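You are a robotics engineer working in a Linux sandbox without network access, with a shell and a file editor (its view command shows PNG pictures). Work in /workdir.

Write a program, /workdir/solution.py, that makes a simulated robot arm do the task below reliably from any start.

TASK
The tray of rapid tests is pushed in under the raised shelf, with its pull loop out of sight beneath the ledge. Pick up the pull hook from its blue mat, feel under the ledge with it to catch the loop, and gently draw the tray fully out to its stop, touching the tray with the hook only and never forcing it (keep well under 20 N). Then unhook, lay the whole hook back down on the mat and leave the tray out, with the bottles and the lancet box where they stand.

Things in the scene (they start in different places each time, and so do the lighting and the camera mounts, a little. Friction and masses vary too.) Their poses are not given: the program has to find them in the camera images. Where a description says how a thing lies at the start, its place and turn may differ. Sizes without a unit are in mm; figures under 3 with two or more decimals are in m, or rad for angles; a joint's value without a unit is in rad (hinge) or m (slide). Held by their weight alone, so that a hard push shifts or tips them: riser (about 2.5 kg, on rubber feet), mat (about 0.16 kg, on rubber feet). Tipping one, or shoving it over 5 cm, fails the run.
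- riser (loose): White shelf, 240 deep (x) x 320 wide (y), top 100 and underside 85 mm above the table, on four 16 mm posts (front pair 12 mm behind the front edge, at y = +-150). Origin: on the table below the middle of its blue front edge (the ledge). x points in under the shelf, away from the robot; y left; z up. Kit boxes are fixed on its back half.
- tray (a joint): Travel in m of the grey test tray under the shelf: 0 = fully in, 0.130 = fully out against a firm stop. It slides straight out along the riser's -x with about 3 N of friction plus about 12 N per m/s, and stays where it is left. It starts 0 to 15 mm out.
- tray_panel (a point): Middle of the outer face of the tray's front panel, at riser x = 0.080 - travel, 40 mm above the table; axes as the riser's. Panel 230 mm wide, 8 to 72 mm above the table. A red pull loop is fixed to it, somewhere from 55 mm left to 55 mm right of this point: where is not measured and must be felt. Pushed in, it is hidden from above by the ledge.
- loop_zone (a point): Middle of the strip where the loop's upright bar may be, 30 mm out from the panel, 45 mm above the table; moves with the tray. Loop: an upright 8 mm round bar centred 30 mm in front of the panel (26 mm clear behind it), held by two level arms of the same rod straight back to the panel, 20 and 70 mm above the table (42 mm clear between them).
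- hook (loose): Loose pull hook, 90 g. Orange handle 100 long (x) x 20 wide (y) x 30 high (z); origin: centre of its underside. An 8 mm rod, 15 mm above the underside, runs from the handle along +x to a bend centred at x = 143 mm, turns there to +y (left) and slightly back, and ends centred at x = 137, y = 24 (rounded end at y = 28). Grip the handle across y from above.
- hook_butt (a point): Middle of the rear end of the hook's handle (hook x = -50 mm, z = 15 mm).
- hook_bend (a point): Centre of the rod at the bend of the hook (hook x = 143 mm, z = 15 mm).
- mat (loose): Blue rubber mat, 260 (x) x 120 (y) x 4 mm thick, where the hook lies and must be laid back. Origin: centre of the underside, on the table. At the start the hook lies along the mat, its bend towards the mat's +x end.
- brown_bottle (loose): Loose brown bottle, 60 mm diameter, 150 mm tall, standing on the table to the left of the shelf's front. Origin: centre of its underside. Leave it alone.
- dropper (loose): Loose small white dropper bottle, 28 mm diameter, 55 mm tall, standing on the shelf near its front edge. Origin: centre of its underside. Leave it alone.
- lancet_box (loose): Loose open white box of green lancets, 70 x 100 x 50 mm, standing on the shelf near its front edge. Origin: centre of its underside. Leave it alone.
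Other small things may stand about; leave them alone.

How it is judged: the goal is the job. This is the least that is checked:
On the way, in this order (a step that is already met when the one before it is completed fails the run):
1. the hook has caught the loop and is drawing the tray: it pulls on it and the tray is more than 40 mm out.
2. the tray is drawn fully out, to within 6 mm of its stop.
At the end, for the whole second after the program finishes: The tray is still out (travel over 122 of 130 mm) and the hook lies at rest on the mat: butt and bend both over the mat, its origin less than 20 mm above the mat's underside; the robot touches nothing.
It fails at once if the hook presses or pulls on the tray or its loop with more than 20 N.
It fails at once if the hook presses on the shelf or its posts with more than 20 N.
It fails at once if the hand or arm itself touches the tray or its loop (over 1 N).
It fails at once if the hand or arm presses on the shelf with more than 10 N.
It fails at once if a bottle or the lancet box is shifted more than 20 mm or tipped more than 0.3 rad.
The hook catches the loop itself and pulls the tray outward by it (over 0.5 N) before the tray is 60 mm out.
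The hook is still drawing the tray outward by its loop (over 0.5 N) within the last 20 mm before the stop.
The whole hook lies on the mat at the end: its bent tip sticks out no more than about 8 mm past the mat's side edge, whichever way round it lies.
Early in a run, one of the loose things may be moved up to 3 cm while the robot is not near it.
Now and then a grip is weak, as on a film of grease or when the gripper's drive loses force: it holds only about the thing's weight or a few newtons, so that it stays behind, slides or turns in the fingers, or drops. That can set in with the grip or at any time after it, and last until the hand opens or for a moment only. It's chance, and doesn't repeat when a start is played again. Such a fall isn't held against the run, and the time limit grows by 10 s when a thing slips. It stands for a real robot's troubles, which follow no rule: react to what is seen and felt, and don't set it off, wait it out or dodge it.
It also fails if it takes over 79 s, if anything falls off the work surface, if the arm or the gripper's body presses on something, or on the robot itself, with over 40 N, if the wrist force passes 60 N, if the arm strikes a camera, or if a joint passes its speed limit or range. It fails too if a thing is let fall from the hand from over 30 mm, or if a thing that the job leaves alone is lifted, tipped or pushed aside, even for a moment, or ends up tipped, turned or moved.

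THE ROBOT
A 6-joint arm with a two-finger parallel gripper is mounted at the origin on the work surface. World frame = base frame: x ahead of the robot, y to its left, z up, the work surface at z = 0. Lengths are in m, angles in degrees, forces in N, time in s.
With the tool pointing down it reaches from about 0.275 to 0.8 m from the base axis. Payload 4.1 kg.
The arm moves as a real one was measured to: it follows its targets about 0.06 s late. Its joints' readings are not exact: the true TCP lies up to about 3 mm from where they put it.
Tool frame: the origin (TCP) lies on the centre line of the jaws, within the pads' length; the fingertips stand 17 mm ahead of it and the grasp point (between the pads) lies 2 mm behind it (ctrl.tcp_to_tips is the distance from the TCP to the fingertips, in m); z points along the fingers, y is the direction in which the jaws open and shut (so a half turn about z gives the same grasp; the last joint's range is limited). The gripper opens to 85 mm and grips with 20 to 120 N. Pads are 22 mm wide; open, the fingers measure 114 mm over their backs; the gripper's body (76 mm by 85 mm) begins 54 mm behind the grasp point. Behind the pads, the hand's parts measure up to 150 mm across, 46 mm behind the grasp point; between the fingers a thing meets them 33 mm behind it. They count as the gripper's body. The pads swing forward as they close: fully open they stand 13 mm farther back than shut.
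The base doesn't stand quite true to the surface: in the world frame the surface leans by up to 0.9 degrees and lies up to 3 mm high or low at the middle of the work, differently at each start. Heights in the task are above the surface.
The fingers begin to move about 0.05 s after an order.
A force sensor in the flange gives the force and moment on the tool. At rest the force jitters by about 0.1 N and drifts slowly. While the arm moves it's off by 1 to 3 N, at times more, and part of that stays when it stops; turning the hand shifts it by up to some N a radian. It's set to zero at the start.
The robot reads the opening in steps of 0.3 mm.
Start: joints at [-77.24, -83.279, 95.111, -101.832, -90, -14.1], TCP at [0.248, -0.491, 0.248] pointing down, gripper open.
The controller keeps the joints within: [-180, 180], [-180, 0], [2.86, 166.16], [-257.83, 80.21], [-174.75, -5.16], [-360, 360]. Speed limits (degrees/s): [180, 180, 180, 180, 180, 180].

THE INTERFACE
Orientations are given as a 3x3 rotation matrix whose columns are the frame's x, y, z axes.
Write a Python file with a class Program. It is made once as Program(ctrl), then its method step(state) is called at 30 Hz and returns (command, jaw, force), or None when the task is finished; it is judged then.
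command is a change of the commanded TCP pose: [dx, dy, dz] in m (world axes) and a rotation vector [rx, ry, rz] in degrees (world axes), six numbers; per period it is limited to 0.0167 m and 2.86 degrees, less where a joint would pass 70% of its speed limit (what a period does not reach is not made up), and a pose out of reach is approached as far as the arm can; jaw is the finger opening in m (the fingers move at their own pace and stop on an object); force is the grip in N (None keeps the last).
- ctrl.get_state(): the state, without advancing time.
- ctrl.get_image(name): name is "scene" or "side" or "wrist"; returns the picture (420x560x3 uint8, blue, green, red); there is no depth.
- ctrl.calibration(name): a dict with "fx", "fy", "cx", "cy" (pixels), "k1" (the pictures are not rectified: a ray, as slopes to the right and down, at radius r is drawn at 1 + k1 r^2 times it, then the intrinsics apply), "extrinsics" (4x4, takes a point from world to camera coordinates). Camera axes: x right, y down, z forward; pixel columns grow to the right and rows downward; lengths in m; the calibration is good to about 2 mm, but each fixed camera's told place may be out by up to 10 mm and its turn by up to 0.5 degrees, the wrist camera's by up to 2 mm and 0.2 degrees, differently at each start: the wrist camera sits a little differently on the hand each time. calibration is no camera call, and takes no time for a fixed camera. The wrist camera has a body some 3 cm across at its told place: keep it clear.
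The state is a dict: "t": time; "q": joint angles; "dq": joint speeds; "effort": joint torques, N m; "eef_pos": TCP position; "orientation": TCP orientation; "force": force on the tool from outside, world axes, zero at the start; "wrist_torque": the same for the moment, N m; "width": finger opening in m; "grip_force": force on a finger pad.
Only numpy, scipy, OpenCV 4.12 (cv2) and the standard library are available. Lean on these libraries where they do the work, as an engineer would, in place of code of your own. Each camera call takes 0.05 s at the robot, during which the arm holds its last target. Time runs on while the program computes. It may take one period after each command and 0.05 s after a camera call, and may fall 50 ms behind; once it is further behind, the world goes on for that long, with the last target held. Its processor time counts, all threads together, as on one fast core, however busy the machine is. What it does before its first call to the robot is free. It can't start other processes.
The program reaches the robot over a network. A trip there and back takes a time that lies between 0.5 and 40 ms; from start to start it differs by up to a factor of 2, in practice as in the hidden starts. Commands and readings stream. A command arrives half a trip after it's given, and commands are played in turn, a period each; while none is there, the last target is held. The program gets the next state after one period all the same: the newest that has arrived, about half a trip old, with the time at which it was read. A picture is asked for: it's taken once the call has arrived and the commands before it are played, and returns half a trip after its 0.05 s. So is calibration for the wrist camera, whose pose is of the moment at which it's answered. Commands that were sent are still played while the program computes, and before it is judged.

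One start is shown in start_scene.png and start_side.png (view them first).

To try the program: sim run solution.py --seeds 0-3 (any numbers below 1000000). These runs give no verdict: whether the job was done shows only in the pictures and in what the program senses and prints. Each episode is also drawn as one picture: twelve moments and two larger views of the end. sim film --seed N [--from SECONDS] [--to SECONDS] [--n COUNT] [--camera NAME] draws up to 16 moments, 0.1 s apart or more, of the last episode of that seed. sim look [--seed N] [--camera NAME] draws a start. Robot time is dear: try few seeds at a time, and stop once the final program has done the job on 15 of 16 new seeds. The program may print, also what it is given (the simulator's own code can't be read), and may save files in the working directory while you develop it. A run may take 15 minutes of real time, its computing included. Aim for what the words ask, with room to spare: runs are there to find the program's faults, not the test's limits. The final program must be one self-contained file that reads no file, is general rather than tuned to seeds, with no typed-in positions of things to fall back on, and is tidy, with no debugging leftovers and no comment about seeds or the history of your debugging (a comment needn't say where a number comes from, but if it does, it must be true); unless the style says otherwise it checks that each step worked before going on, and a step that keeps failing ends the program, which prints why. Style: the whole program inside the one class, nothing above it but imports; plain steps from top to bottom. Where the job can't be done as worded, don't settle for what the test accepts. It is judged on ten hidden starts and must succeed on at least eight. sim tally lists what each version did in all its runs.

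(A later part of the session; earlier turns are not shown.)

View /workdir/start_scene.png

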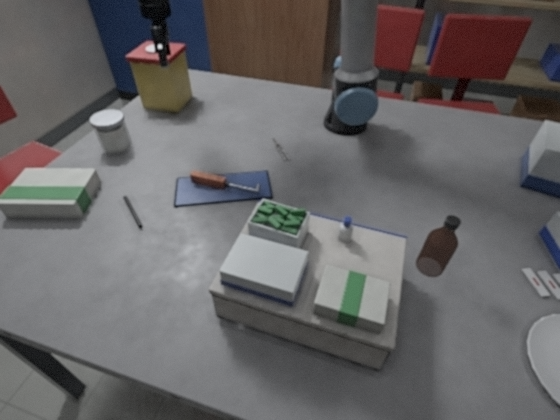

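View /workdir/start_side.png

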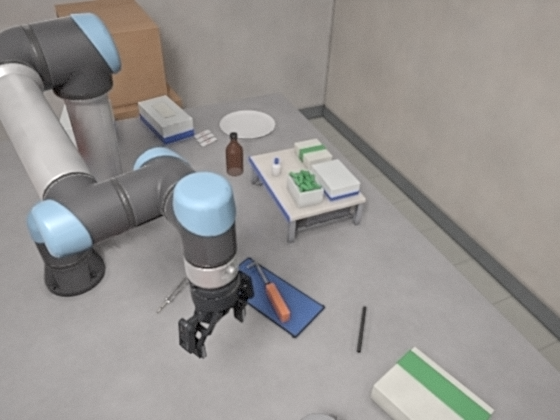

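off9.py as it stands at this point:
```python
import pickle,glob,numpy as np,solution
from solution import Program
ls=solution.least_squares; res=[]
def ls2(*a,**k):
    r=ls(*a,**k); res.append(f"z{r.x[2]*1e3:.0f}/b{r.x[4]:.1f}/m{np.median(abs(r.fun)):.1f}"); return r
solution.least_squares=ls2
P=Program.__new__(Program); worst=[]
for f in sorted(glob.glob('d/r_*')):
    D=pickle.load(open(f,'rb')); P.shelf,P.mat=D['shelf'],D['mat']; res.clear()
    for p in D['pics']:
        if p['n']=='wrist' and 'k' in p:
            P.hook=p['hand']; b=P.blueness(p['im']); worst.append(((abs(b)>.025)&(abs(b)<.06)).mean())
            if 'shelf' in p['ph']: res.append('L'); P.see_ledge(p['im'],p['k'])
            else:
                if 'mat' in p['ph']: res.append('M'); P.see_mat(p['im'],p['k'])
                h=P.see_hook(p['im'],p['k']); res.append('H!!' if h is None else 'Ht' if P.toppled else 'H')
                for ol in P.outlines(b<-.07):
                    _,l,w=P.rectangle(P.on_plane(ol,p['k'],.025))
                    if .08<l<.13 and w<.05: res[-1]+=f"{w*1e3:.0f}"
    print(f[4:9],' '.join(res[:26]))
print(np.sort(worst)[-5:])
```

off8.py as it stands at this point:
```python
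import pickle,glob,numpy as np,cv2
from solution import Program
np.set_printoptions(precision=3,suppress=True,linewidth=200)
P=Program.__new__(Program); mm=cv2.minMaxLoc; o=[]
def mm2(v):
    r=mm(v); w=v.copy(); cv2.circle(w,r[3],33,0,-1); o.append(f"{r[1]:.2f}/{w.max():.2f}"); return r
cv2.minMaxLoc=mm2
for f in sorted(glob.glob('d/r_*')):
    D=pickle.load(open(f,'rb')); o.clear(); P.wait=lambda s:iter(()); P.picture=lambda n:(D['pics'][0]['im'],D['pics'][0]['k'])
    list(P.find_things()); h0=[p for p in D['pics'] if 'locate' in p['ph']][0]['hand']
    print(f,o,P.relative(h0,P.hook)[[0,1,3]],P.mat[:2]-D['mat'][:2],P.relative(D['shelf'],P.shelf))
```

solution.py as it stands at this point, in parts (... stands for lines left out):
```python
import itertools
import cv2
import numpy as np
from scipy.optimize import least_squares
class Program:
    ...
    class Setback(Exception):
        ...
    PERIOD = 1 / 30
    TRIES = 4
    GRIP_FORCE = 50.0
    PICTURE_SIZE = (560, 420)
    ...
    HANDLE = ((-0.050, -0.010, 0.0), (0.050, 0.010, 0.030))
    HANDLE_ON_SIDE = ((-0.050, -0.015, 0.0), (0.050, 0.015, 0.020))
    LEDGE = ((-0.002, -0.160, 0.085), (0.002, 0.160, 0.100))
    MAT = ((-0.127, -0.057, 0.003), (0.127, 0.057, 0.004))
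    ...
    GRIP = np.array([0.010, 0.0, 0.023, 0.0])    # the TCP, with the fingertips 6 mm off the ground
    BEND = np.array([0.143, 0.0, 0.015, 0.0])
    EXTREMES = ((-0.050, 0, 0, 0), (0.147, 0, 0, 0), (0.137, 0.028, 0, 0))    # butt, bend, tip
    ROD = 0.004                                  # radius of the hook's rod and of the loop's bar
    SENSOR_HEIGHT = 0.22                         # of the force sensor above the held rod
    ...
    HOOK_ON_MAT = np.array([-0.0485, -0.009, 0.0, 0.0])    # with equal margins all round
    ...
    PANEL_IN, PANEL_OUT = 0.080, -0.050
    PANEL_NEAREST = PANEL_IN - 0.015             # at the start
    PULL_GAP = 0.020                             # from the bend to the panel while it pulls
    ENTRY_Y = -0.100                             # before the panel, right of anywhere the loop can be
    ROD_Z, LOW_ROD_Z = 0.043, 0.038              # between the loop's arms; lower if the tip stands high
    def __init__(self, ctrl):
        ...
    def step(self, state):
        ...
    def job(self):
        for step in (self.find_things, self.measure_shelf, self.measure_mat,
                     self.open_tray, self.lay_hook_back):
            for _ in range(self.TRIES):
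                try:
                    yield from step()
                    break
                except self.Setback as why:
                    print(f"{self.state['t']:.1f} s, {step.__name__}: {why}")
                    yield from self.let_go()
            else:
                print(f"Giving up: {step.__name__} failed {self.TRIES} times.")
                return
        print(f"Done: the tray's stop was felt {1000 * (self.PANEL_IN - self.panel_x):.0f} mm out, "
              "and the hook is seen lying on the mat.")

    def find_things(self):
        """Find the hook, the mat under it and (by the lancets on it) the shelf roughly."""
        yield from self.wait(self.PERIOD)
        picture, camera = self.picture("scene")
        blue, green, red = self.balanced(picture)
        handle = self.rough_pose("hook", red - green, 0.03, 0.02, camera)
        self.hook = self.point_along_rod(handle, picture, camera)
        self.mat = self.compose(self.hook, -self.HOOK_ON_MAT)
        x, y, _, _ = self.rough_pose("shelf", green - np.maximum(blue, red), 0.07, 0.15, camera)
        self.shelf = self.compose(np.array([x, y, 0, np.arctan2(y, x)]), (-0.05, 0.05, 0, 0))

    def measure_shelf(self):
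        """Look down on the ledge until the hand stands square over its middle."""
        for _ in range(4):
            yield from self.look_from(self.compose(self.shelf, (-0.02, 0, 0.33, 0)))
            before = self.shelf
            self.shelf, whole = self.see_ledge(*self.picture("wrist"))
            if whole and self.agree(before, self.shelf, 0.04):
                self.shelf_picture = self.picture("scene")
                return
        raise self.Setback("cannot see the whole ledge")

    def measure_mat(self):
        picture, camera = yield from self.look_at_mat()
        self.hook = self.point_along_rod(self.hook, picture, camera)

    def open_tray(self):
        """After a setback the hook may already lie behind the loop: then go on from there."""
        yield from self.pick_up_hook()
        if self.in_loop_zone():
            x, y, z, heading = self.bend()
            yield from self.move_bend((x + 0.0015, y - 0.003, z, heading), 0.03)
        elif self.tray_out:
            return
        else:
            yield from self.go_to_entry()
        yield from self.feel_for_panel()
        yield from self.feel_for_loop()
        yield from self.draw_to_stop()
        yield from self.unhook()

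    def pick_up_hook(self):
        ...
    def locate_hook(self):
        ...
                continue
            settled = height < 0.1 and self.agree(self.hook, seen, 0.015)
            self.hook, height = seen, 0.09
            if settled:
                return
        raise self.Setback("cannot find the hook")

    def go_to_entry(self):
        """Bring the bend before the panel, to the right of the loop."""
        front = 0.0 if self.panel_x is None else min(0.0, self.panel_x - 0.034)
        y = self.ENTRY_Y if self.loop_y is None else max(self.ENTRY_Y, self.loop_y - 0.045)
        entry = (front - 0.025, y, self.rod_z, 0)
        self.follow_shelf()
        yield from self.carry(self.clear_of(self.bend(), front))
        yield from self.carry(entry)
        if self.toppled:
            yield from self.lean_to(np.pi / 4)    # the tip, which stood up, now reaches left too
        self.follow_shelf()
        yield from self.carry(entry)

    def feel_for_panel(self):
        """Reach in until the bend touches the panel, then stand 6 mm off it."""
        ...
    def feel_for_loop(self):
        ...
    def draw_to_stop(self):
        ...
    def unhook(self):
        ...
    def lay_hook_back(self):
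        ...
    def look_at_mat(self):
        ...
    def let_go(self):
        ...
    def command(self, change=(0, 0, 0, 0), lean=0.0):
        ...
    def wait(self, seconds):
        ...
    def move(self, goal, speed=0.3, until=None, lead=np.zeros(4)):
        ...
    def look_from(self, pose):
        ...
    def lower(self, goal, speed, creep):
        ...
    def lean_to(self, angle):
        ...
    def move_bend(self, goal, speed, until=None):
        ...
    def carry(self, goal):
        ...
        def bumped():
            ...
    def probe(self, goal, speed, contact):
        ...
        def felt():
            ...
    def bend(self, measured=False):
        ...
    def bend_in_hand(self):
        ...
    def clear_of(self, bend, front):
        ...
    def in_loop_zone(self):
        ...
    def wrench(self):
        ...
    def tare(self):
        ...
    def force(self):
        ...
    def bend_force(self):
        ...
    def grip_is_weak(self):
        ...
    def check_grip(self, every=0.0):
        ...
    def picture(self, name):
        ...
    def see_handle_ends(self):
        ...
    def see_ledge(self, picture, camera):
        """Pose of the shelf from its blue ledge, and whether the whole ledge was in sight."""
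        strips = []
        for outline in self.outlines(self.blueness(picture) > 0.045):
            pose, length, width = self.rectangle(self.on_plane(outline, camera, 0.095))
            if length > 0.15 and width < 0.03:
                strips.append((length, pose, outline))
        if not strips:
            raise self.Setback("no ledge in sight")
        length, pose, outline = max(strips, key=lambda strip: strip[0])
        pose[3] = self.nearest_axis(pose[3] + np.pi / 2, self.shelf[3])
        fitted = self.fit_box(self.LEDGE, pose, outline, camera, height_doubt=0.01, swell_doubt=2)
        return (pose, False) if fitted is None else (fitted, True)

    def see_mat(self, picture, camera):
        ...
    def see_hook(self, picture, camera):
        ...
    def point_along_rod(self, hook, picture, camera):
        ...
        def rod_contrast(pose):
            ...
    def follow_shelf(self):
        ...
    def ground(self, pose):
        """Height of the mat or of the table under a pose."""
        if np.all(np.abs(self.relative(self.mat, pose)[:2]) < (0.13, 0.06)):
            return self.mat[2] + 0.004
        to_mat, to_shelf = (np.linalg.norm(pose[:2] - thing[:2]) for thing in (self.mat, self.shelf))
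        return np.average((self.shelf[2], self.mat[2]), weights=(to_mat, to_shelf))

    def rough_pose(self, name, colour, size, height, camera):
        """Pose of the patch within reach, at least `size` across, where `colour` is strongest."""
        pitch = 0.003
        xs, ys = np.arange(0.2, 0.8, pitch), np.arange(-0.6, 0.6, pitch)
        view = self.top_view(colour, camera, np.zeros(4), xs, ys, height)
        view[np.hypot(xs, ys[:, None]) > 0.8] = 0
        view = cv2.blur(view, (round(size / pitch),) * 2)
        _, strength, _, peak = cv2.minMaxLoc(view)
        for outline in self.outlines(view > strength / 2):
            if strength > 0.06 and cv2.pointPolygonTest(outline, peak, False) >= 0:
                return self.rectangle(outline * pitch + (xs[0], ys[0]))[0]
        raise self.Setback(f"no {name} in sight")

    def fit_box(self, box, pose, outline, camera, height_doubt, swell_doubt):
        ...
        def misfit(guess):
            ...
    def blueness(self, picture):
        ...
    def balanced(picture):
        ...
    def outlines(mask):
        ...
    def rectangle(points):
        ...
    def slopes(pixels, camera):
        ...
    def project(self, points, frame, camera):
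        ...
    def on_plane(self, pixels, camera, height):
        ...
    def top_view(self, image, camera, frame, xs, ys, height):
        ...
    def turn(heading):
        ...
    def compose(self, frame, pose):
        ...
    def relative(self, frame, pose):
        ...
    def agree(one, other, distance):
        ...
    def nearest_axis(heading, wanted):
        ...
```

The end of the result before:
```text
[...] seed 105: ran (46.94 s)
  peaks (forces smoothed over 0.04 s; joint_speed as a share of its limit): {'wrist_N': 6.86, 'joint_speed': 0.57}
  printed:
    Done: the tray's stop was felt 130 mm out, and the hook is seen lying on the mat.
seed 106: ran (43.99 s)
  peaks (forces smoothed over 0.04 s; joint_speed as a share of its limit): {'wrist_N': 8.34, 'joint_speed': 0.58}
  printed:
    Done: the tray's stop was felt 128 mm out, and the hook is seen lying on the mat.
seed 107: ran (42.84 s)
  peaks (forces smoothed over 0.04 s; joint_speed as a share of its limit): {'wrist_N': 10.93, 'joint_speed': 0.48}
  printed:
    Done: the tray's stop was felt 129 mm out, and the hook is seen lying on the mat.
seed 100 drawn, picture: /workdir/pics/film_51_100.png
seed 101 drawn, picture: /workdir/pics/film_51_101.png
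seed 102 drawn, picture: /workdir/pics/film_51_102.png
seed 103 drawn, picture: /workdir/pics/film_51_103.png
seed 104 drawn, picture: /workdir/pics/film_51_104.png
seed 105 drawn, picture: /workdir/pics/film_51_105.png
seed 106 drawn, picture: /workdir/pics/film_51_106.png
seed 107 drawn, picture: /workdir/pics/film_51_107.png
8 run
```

```bash
cd /workdir; cat > ends.py <<'E'
import sys,glob,cv2,numpy as np
r=[]
for s in sys.argv[1:]:
    f=cv2.imread(sorted(glob.glob(f'pics/film_*_{s}.png'))[-1])
    a=cv2.resize(f[0:225,0:300],(400,300)); b=cv2.resize(f[450:675,900:1200],(400,300)); w=cv2.resize(f[675:,:600],(400,300)); sd=f[740:1040,750:1150]
    r.append(cv2.putText(np.hstack([a,b,w,sd]),s,(150,25),0,.8,(0,0,255),2))
cv2.imwrite('m.png',np.vstack(r[:4])); cv2.imwrite('m2.png',np.vstack(r[4:]))
E
python3 ends.py 100 101 102 103 104 105 106 107
```

View /workdir/m.png

View /workdir/m2.png

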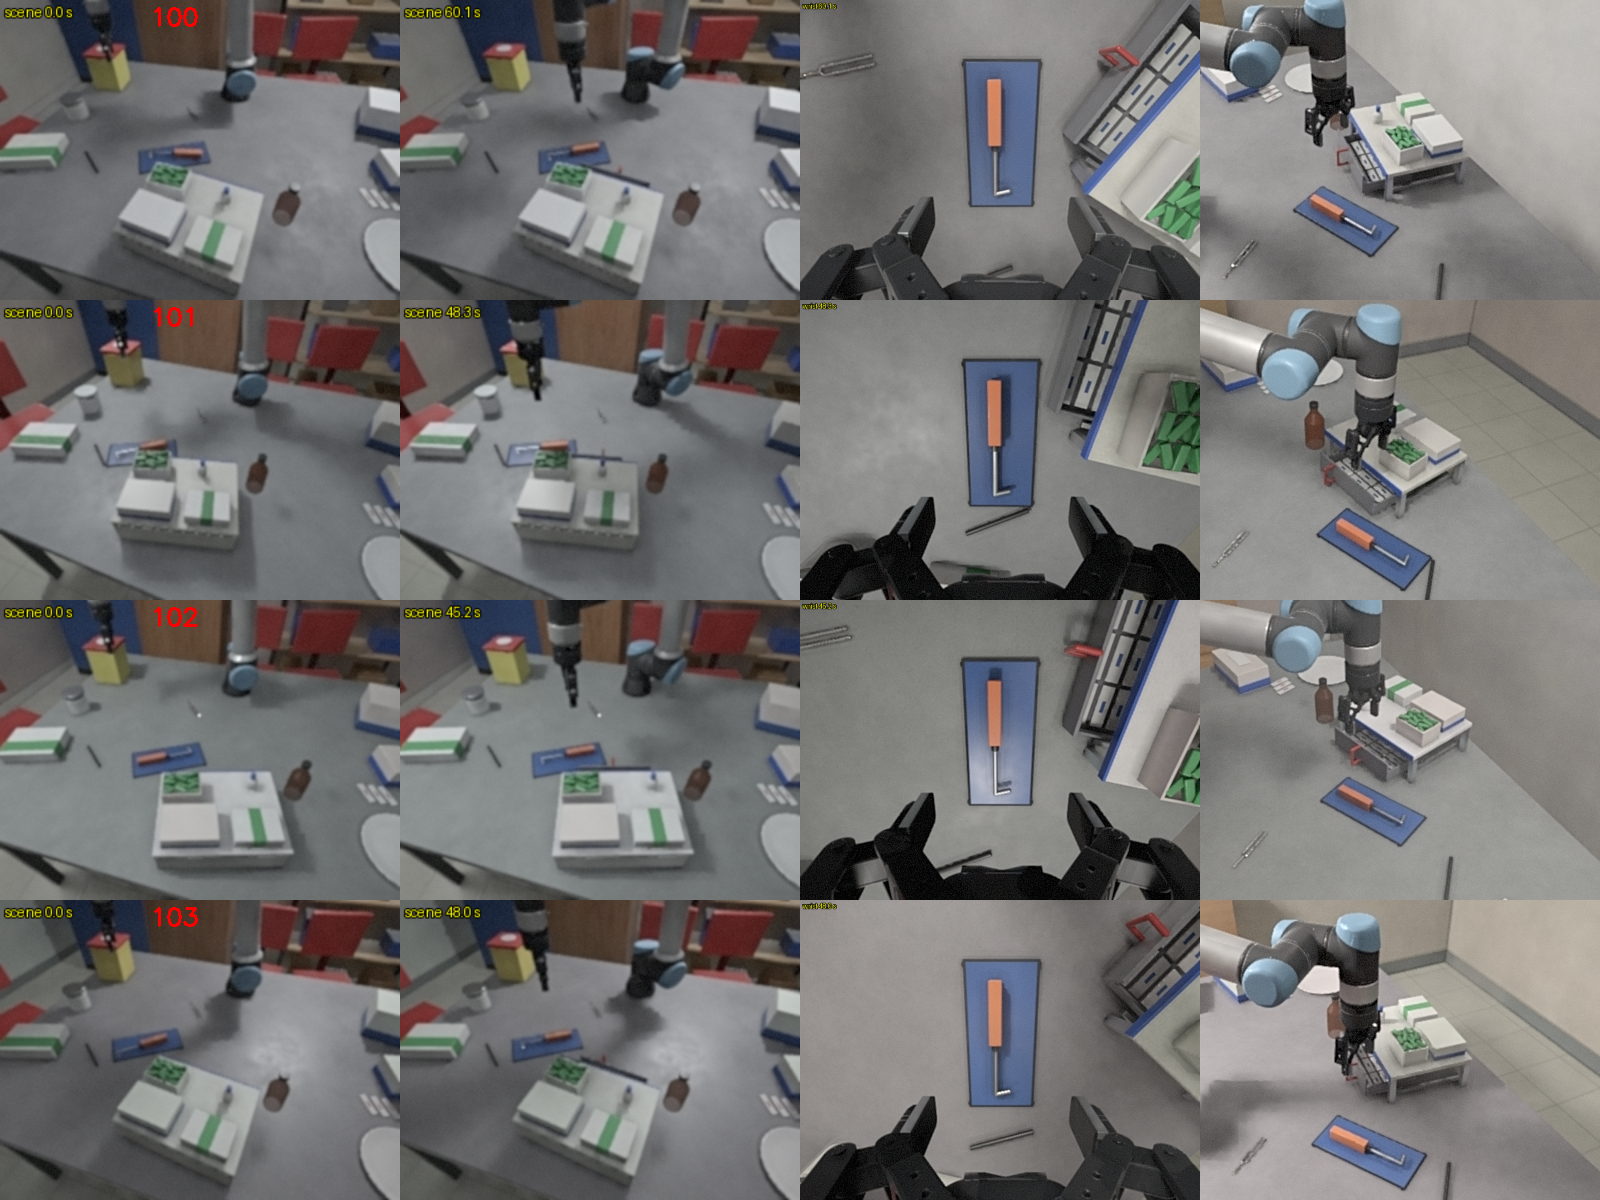

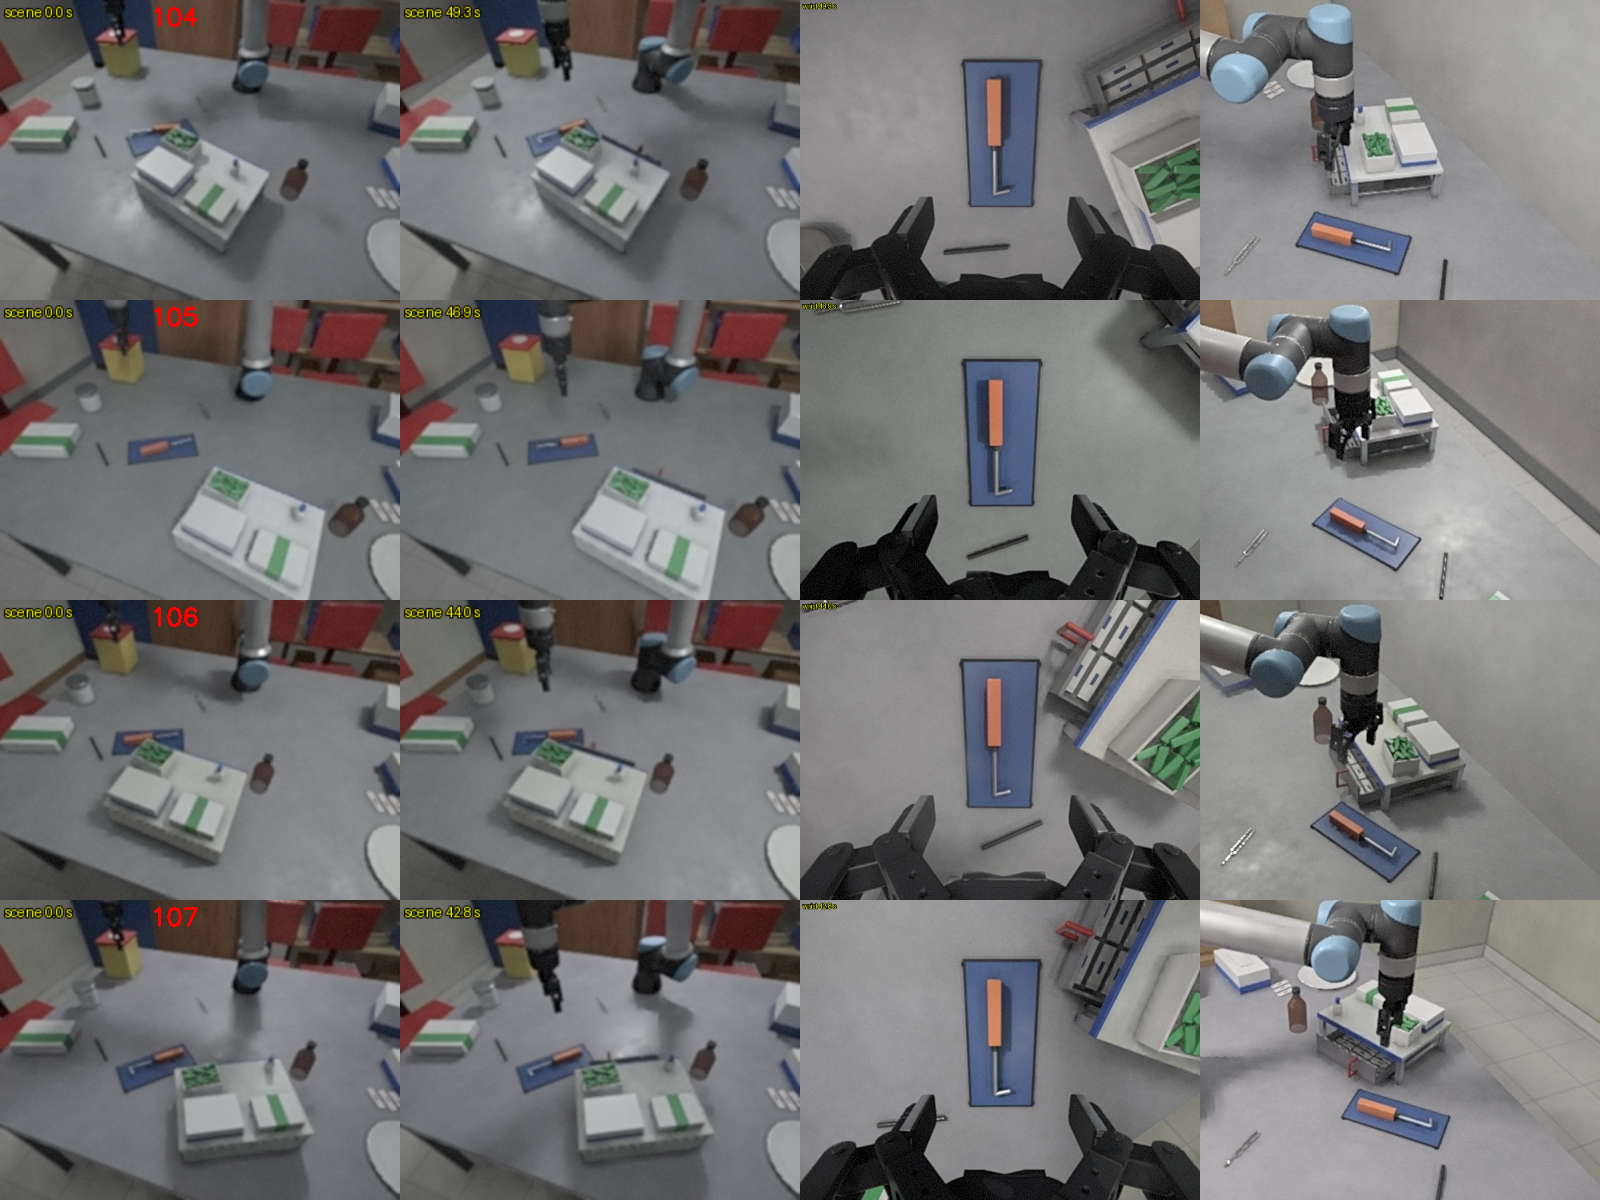

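```bash
cd /workdir; cp solution.py v_before.py; python3 - <<'E'
s=open('solution.py').read()
def rep(a,b,n=1):
    global s
    assert s.count(a)==n,(s.count(a),a); s=s.replace(a,b)
def between(a,b,new):
    global s
    i=s.index(a); j=s.index(b,i); s=s[:i]+new+s[j:]
rep('''        for step in (self.find_things, self.measure_shelf, self.measure_mat,
                     self.open_tray, self.lay_hook_back):''','''        for step in (self.find_shelf, self.find_hook_and_mat, self.open_tray, self.lay_hook_back):''')
between("    def find_things","        for _ in range(4):\n            yield from self.look_from(self.compose(self.shelf",'''    def find_shelf(self):
        """Find it roughly by the green lancets, then look down on the ledge from square above."""
        picture, camera = self.picture("scene")
        blue, green, red = self.balanced(picture)
        strength, (x, y, _, _) = self.strongest_patch(green - np.maximum(blue, red), 0.07, 0.15, camera)
        if strength < 0.06:
            raise self.Setback("no shelf in sight")
        self.shelf = self.compose(np.array([x, y, 0, np.arctan2(y, x)]), (-0.05, 0.05, 0, 0))
''')
between("    def measure_mat","    def open_tray",'''    def find_hook_and_mat(self):
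        """Find the handle in whichever fixed camera shows it better, then look down on the mat."""
        sightings = []
        for name in ("side", "scene"):
            picture, camera = self.picture(name)
            _, green, red = self.balanced(picture)
            sightings.append((*self.strongest_patch(red - green, 0.03, 0.02, camera), picture, camera))
        strength, handle, picture, camera = max(sightings, key=lambda sighting: sighting[0])
        if strength < 0.1:
            raise self.Setback("no hook in sight")
        self.hook = self.point_along_rod(handle, picture, camera)
        self.mat = self.compose(self.hook, -self.HOOK_ON_MAT)
        picture, camera = yield from self.look_at_mat()
        self.hook = self.point_along_rod(self.hook, picture, camera)

''')
rep('''    def rough_pose(self, name, colour, size, height, camera):
        """Pose of the patch within reach, at least `size` across, where `colour` is strongest."""''','''    def strongest_patch(self, colour, size, height, camera):
        """Strength and pose of the patch in reach, `size` across, where `colour` is strongest."""''')
rep('''            if strength > 0.06 and cv2.pointPolygonTest(outline, peak, False) >= 0:
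                return self.rectangle(outline * pitch + (xs[0], ys[0]))[0]
        raise self.Setback(f"no {name} in sight")
''','''            if cv2.pointPolygonTest(outline, peak, False) >= 0:
                return strength, self.rectangle(outline * pitch + (xs[0], ys[0]))[0]
        return 0.0, np.zeros(4)
''')
open('solution.py','w').write(s)
E
cat > off10.py <<'E'
import pickle,glob,numpy as np,cv2
from solution import Program
np.set_printoptions(precision=3,suppress=True,linewidth=200)
P=Program.__new__(Program); mm=cv2.minMaxLoc; o=[]
def mm2(v):
    r=mm(v); w=v.copy(); cv2.circle(w,r[3],33,0,-1); o.append(f"{r[1]:.2f}/{w.max():.2f}"); return r
cv2.minMaxLoc=mm2
def t(im,k):
    _,g,r=P.balanced(im); s,p=P.strongest_patch(r-g,.03,.02,k); return o.pop(),P.point_along_rod(p,im,k)
for f in sorted(glob.glob('d/p1*')):
    _,p=pickle.load(open(f,'rb')); print(t(*p[5][1:3]),t(*p[4][1:3]))
for f in sorted(glob.glob('d/r_*')):
    D=pickle.load(open(f,'rb')); p=D['pics']; print(t(p[-2]['im'],p[-2]['k']),t(p[-1]['im'],p[-1]['k']),D['hook'])
E
python3 off10.py
```

```text
('0.28/0.12', array([ 0.448, -0.19 ,  0.   , -0.927])) ('0.42/0.15', array([ 0.455, -0.182,  0.   , -0.927]))
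('0.33/0.14', array([ 0.556, -0.319,  0.   ,  1.914])) ('0.39/0.18', array([ 0.55 , -0.319,  0.   ,  1.938]))
('0.37/0.07', array([ 0.567, -0.232,  0.   ,  2.065])) ('0.31/0.08', array([ 0.552, -0.247,  0.   ,  2.159]))
('0.36/0.18', array([ 0.49 , -0.233,  0.   , -0.996])) ('0.34/0.14', array([ 0.494, -0.23 ,  0.   , -0.927]))
('0.33/0.17', array([ 0.441, -0.138,  0.   , -0.983])) ('0.36/0.15', array([ 0.436, -0.146,  0.   , -0.983])) [ 0.442 -0.154  0.003 -0.966]
('0.43/0.16', array([ 0.489, -0.264,  0.   , -0.927])) ('0.32/0.11', array([ 0.473, -0.278,  0.   , -0.91 ])) [ 0.49  -0.269  0.003 -0.912]
('0.28/0.13', array([ 0.434, -0.208,  0.   , -1.107])) ('0.41/0.15', array([ 0.44 , -0.201,  0.   , -1.166])) [ 0.427 -0.207 -0.002 -1.151]
('0.44/0.19', array([ 0.545, -0.172,  0.   , -1.144])) ('0.34/0.11', array([ 0.542, -0.183,  0.   , -1.107])) [ 0.536 -0.184  0.003 -1.14 ]
('0.39/0.10', array([ 0.397, -0.321,  0.   , -0.709])) ('0.41/0.10', array([ 0.397, -0.33 ,  0.   , -0.695])) [ 0.394 -0.327 -0.006 -0.699]
('0.45/0.08', array([ 0.457, -0.215,  0.   , -0.983])) ('0.32/0.13', array([ 0.473, -0.199,  0.   , -0.942])) [ 0.458 -0.203  0.003 -0.966]
('0.33/0.17', array([ 0.402, -0.265,  0.   , -0.785])) ('0.39/0.13', array([ 0.399, -0.269,  0.   , -0.695])) [ 0.404 -0.273  0.002 -0.703]
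('0.23/0.06', array([ 0.391, -0.283,  0.   , -0.709])) ('0.23/0.10', array([ 0.387, -0.299,  0.   , -0.738])) [ 0.388 -0.308 -0.    -0.712]
('0.31/0.10', array([ 0.466, -0.242,  0.   , -0.852])) ('0.41/0.20', array([ 0.461, -0.237,  0.   , -0.862])) [ 0.454 -0.254 -0.003 -0.879]
('0.32/0.13', array([ 0.459, -0.189,  0.   , -0.983])) ('0.37/0.13', array([ 0.458, -0.199,  0.   , -0.983])) [ 0.463 -0.204 -0.    -0.978]
('0.45/0.26', array([ 0.481, -0.252,  0.   , -0.785])) ('0.27/0.16', array([ 0.486, -0.265,  0.   , -0.785])) [ 0.483 -0.266  0.007 -0.772]
('0.38/0.19', array([ 0.548, -0.134,  0.   , -0.905])) ('0.35/0.14', array([ 0.547, -0.132,  0.   , -0.885])) [ 0.547 -0.14   0.003 -0.905]
('0.44/0.15', array([ 0.411, -0.276,  0.   , -0.896])) ('0.37/0.16', array([ 0.41 , -0.284,  0.   , -0.876])) [ 0.408 -0.281 -0.001 -0.897]
```

```bash
cd /workdir; sim run solution.py --seeds 200-207 | grep -v drawn; python3 ends.py 200 201 202 203 204 205 206 207
```

View /workdir/m.png

View /workdir/m2.png

```text
seed 200: ran (47.43 s)
  peaks (forces smoothed over 0.04 s; joint_speed as a share of its limit): {'wrist_N': 10.99, 'joint_speed': 0.51}
  printed:
    Done: the tray's stop was felt 128 mm out, and the hook is seen lying on the mat.
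seed 201: ran (45.06 s)
  peaks (forces smoothed over 0.04 s; joint_speed as a share of its limit): {'wrist_N': 14.53, 'joint_speed': 0.51}
  printed:
    Done: the tray's stop was felt 129 mm out, and the hook is seen lying on the mat.
seed 202: ran (45.93 s)
  peaks (forces smoothed over 0.04 s; joint_speed as a share of its limit): {'wrist_N': 13.94, 'joint_speed': 0.5}
  printed:
    Done: the tray's stop was felt 130 mm out, and the hook is seen lying on the mat.
seed 203: ran (12.08 s)
  peaks (forces smoothed over 0.04 s; joint_speed as a share of its limit): {'wrist_N': 1.07, 'joint_speed': 0.56}
  printed:
    3.5 s, find_shelf: no ledge in sight
    5.7 s, find_shelf: no ledge in sight
    8.0 s, find_shelf: no ledge in sight
    10.3 s, find_shelf: no ledge in sight
    Giving up: find_shelf failed 4 times.
seed 204: ran (44.31 s)
  peaks (forces smoothed over 0.04 s; joint_speed as a share of its limit): {'wrist_N': 15.06, 'joint_speed': 0.51}
  printed:
    Done: the tray's stop was felt 129 mm out, and the hook is seen lying on the mat.
seed 205: ran (47.02 s)
  peaks (forces smoothed over 0.04 s; joint_speed as a share of its limit): {'wrist_N': 13.2, 'joint_speed': 0.58}
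  printed:
    Done: the tray's stop was felt 130 mm out, and the hook is seen lying on the mat.
seed 206: ran (11.91 s)
  peaks (forces smoothed over 0.04 s; joint_speed as a share of its limit): {'wrist_N': 1.05, 'joint_speed': 0.53}
  printed:
    3.5 s, find_shelf: no ledge in sight
    5.7 s, find_shelf: no ledge in sight
    7.9 s, find_shelf: no ledge in sight
    10.1 s, find_shelf: no ledge in sight
    Giving up: find_shelf failed 4 times.
seed 207: ran (45.93 s)
  peaks (forces smoothed over 0.04 s; joint_speed as a share of its limit): {'wrist_N': 7.46, 'joint_speed': 0.6}
  printed:
    Done: the tray's stop was felt 130 mm out, and the hook is seen lying on the mat.
8 run
```

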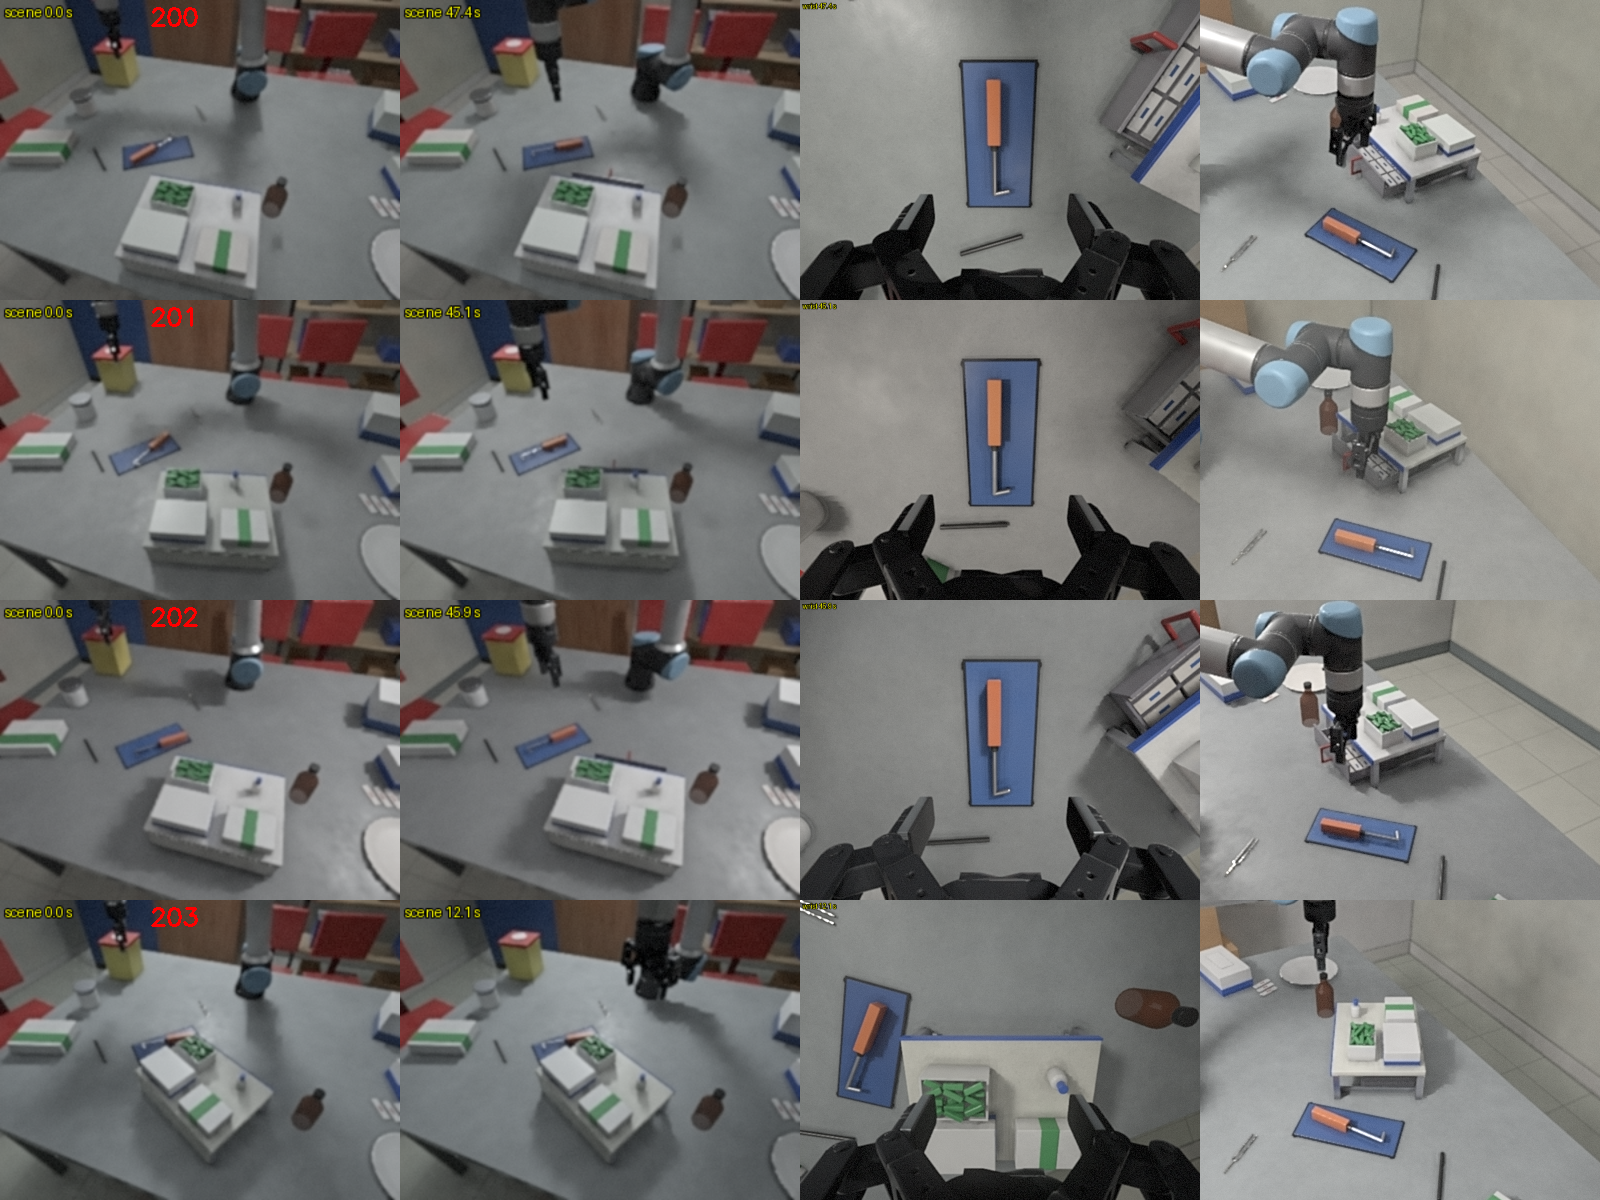

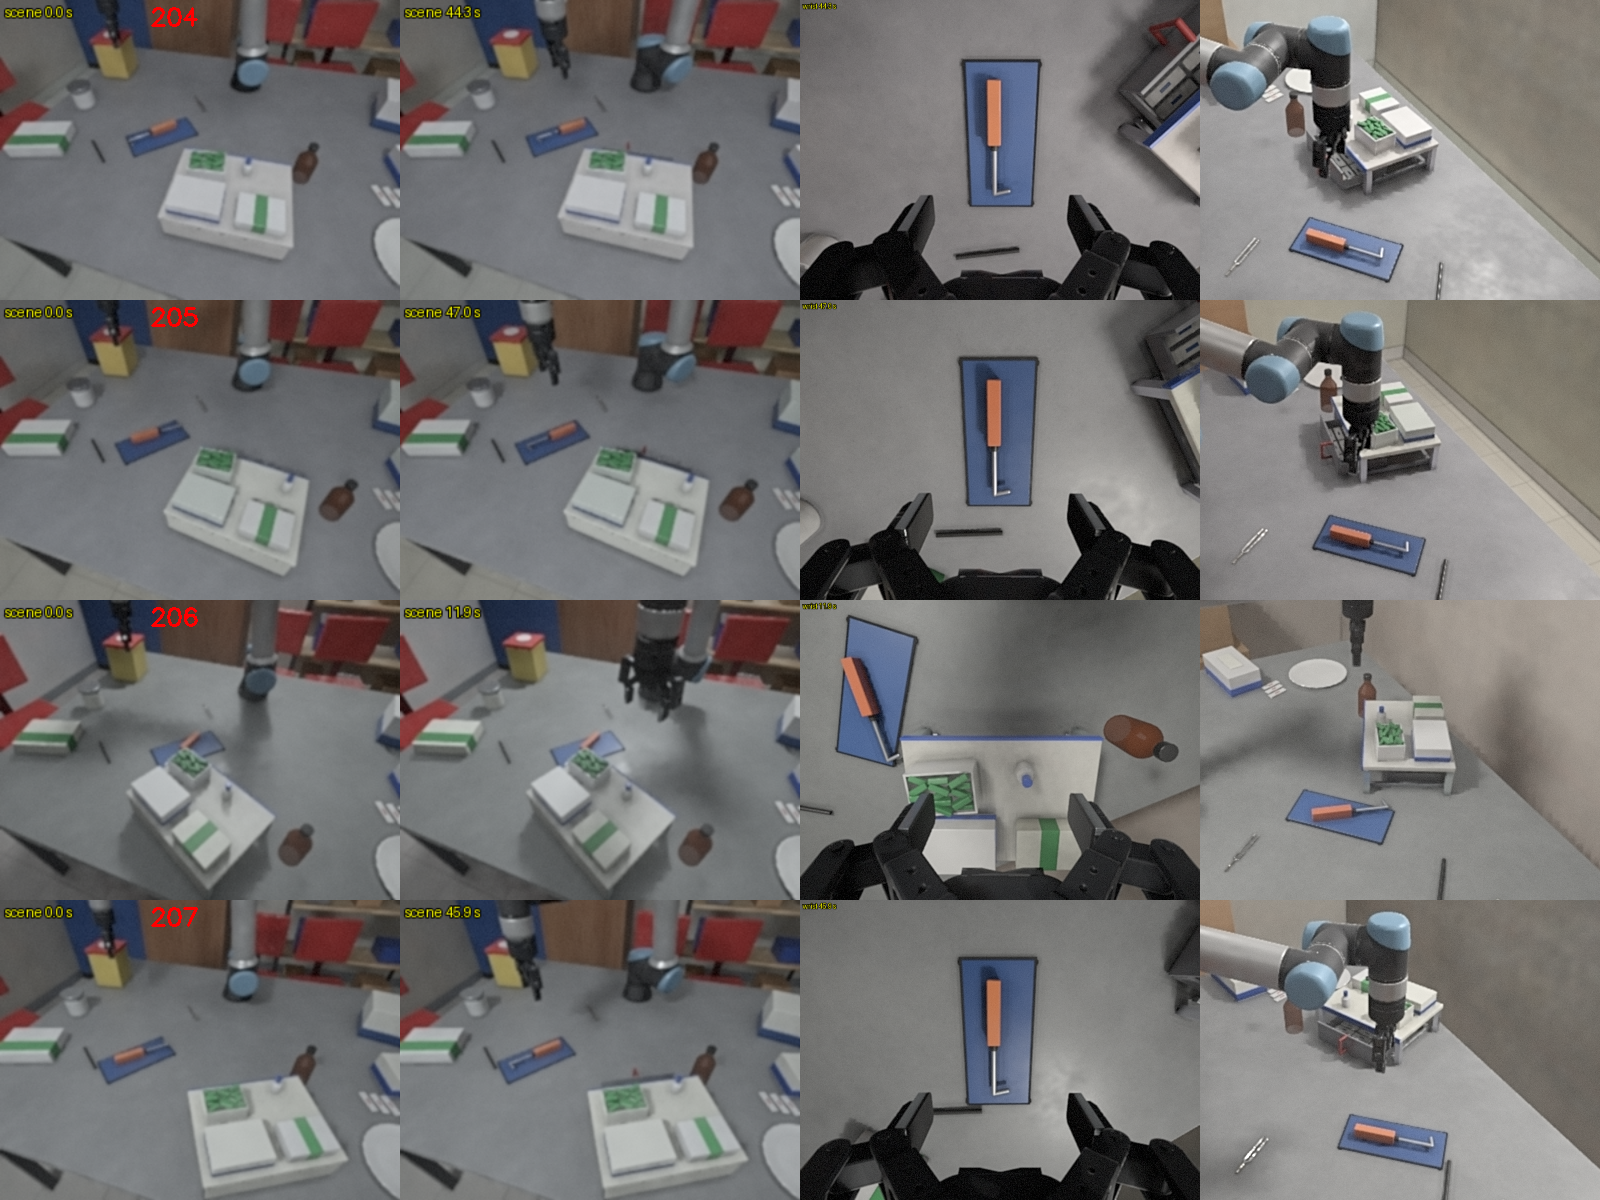

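```bash
cd /workdir; python3 - <<'E'
s=open('solution.py').read()
def rep(a,b,n=1):
    global s
    assert s.count(a)==n,(s.count(a),a); s=s.replace(a,b)
rep('''        """Find it roughly by the green lancets, then look down on the ledge from square above."""''',
'''        """Find it roughly by the green lancets, then look down on the ledge.

        Seen from right of its middle, the ledge's end does not overlap a mat that lies beside it.
        """''')
rep("(-0.02, 0, 0.33, 0)","(-0.02, -0.07, 0.34, 0)")
rep("(-0.05, 0.05, 0, 0))","(-0.08, 0.08, 0, 0))")
rep("self.agree(before, self.shelf, 0.04)","self.agree(before, self.shelf, 0.025)")
rep('''        strips = []
        for outline in self.outlines(self.blueness(picture) > 0.045):
''','''        blue = np.uint8(self.blueness(picture) > 0.045)
        broad = cv2.dilate(cv2.erode(blue, np.ones((17, 17))), np.ones((19, 19)))    # the mat
        strips = []
        for outline in self.outlines(blue > broad):
''')
rep('''        self.follow_shelf()
        yield from self.carry(self.clear_of(self.bend(), front))
''','''        self.follow_shelf()
        bend = self.bend()
        if bend[0] > -0.03 and -0.21 < bend[1] < -0.15:    # the tip could catch the right front post
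            yield from self.carry((bend[0], -0.21, bend[2], bend[3]))
        yield from self.carry(self.clear_of(self.bend(), front))
''')
open('solution.py','w').write(s)
E
python3 off9.py | grep -o '^[0-9.]* \(L z[^ ]* \)*'; cat solution.py devtail.py > dev.py; sim run dev.py --seeds 203,206 | grep -v drawn; T=$(ls -t d | head -2 | sed 's/r_//;s/.pk//'); python3 - $T <<'E'
import pickle,sys,cv2,numpy as np
from solution import Program
P=Program.__new__(Program); r=[]
for t in sys.argv[1:]:
    D=pickle.load(open(f'd/r_{t}.pk','rb')); Q=[p for p in D['pics'] if p['n']=='wrist' and 'k' in p]
    r.append(np.hstack([q['im'] for q in (Q[0],Q[1],Q[-2],Q[-1])]))
    g=[l for l in D['log'] if 'go_to_entry' in l['ph']][0]; print('grasp in shelf frame',P.relative(D['shelf'],g['hand']),g['bend'])
cv2.imwrite('m.png',np.vstack(r))
E
```

View /workdir/m.png

```text
18647 L z2/b0.5/m0.3 L z0/b0.6/m0.2 
23492 L z-1/b0.2/m0.3 L z-2/b0.6/m0.3 
29016 L z-0/b-0.0/m0.3 L z-1/b-0.3/m0.3 
39759 L z3/b0.1/m0.2 L z1/b0.3/m0.4 
4035. L z1/b0.3/m0.3 L z0/b0.6/m0.3 
54329 L z-1/b0.1/m0.3 L z-3/b0.3/m0.1 
61810 L z0/b0.3/m0.3 L z1/b0.2/m0.3 
65348 L z-1/b0.7/m0.3 
74537 L z2/b0.5/m0.2 L z-0/b0.8/m0.1 
76872 L z-1/b-0.1/m0.3 
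7870. L z3/b0.3/m0.2 L z2/b0.5/m0.3 
94182 L z-1/b0.5/m0.3 L z-1/b0.2/m0.1 
96551 L z-5/b0.8/m0.3 L z-5/b0.9/m0.1 
seed 203: ran (49.51 s, 0.07 s of it while the program computed)
  peaks (forces smoothed over 0.04 s; joint_speed as a share of its limit): {'wrist_N': 15.04, 'joint_speed': 0.59}
  printed:
       grip rows [142 384]
    Done: the tray's stop was felt 128 mm out, and the hook is seen lying on the mat.
    shelf@0 t_mat@3 _hook@5 entry@10 panel@13 _loop@20 _stop@29 nhook@37 carry@40 et_go@44 t_mat@47 @48
    tag 75328 shelf [ 0.5613  0.0365 -0.0013 -0.486 ] mat [ 0.4797 -0.2181  0.0001  2.3869] hook on mat [ 0.05    0.0103  0.004  -3.1473]
    panel touch x 0.0784 stop -0.0475 loop 0.0419 | N: panel 3.4 bar 3.2 drag 3.5 peak 8.0 side 0.9 ends [-2 -2] [0 0]
seed 206: ran (41.43 s, 0.05 s of it while the program computed)
  peaks (forces smoothed over 0.04 s; joint_speed as a share of its limit): {'wrist_N': 21.29, 'joint_speed': 0.56}
  printed:
       grip rows [144 383]
    Done: the tray's stop was felt 129 mm out, and the hook is seen lying on the mat.
    shelf@0 t_mat@3 _hook@5 entry@10 panel@12 _loop@18 _stop@22 nhook@30 carry@33 et_go@35 t_mat@39 @40
    tag 79030 shelf [ 0.6348  0.0365 -0.0032 -0.4676] mat [ 0.4778 -0.1545 -0.0029  2.3827] hook on mat [ 0.0483  0.0106  0.004  -3.1414]
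    panel touch x 0.0686 stop -0.0493 loop -0.0403 | N: panel 3.4 bar 3.5 drag 3.4 peak 8.6 side 1.1 ends [-3  0] [5 0]
2 run
grasp in shelf frame [ 0.0098378  -0.25322375  0.051      -0.49918855] [ 0.12660798 -0.31689261  0.043      -0.49918855]
grasp in shelf frame [-0.06518982 -0.24920989  0.051       0.19899629] [ 0.06518549 -0.22291772  0.043       0.19899629]
```

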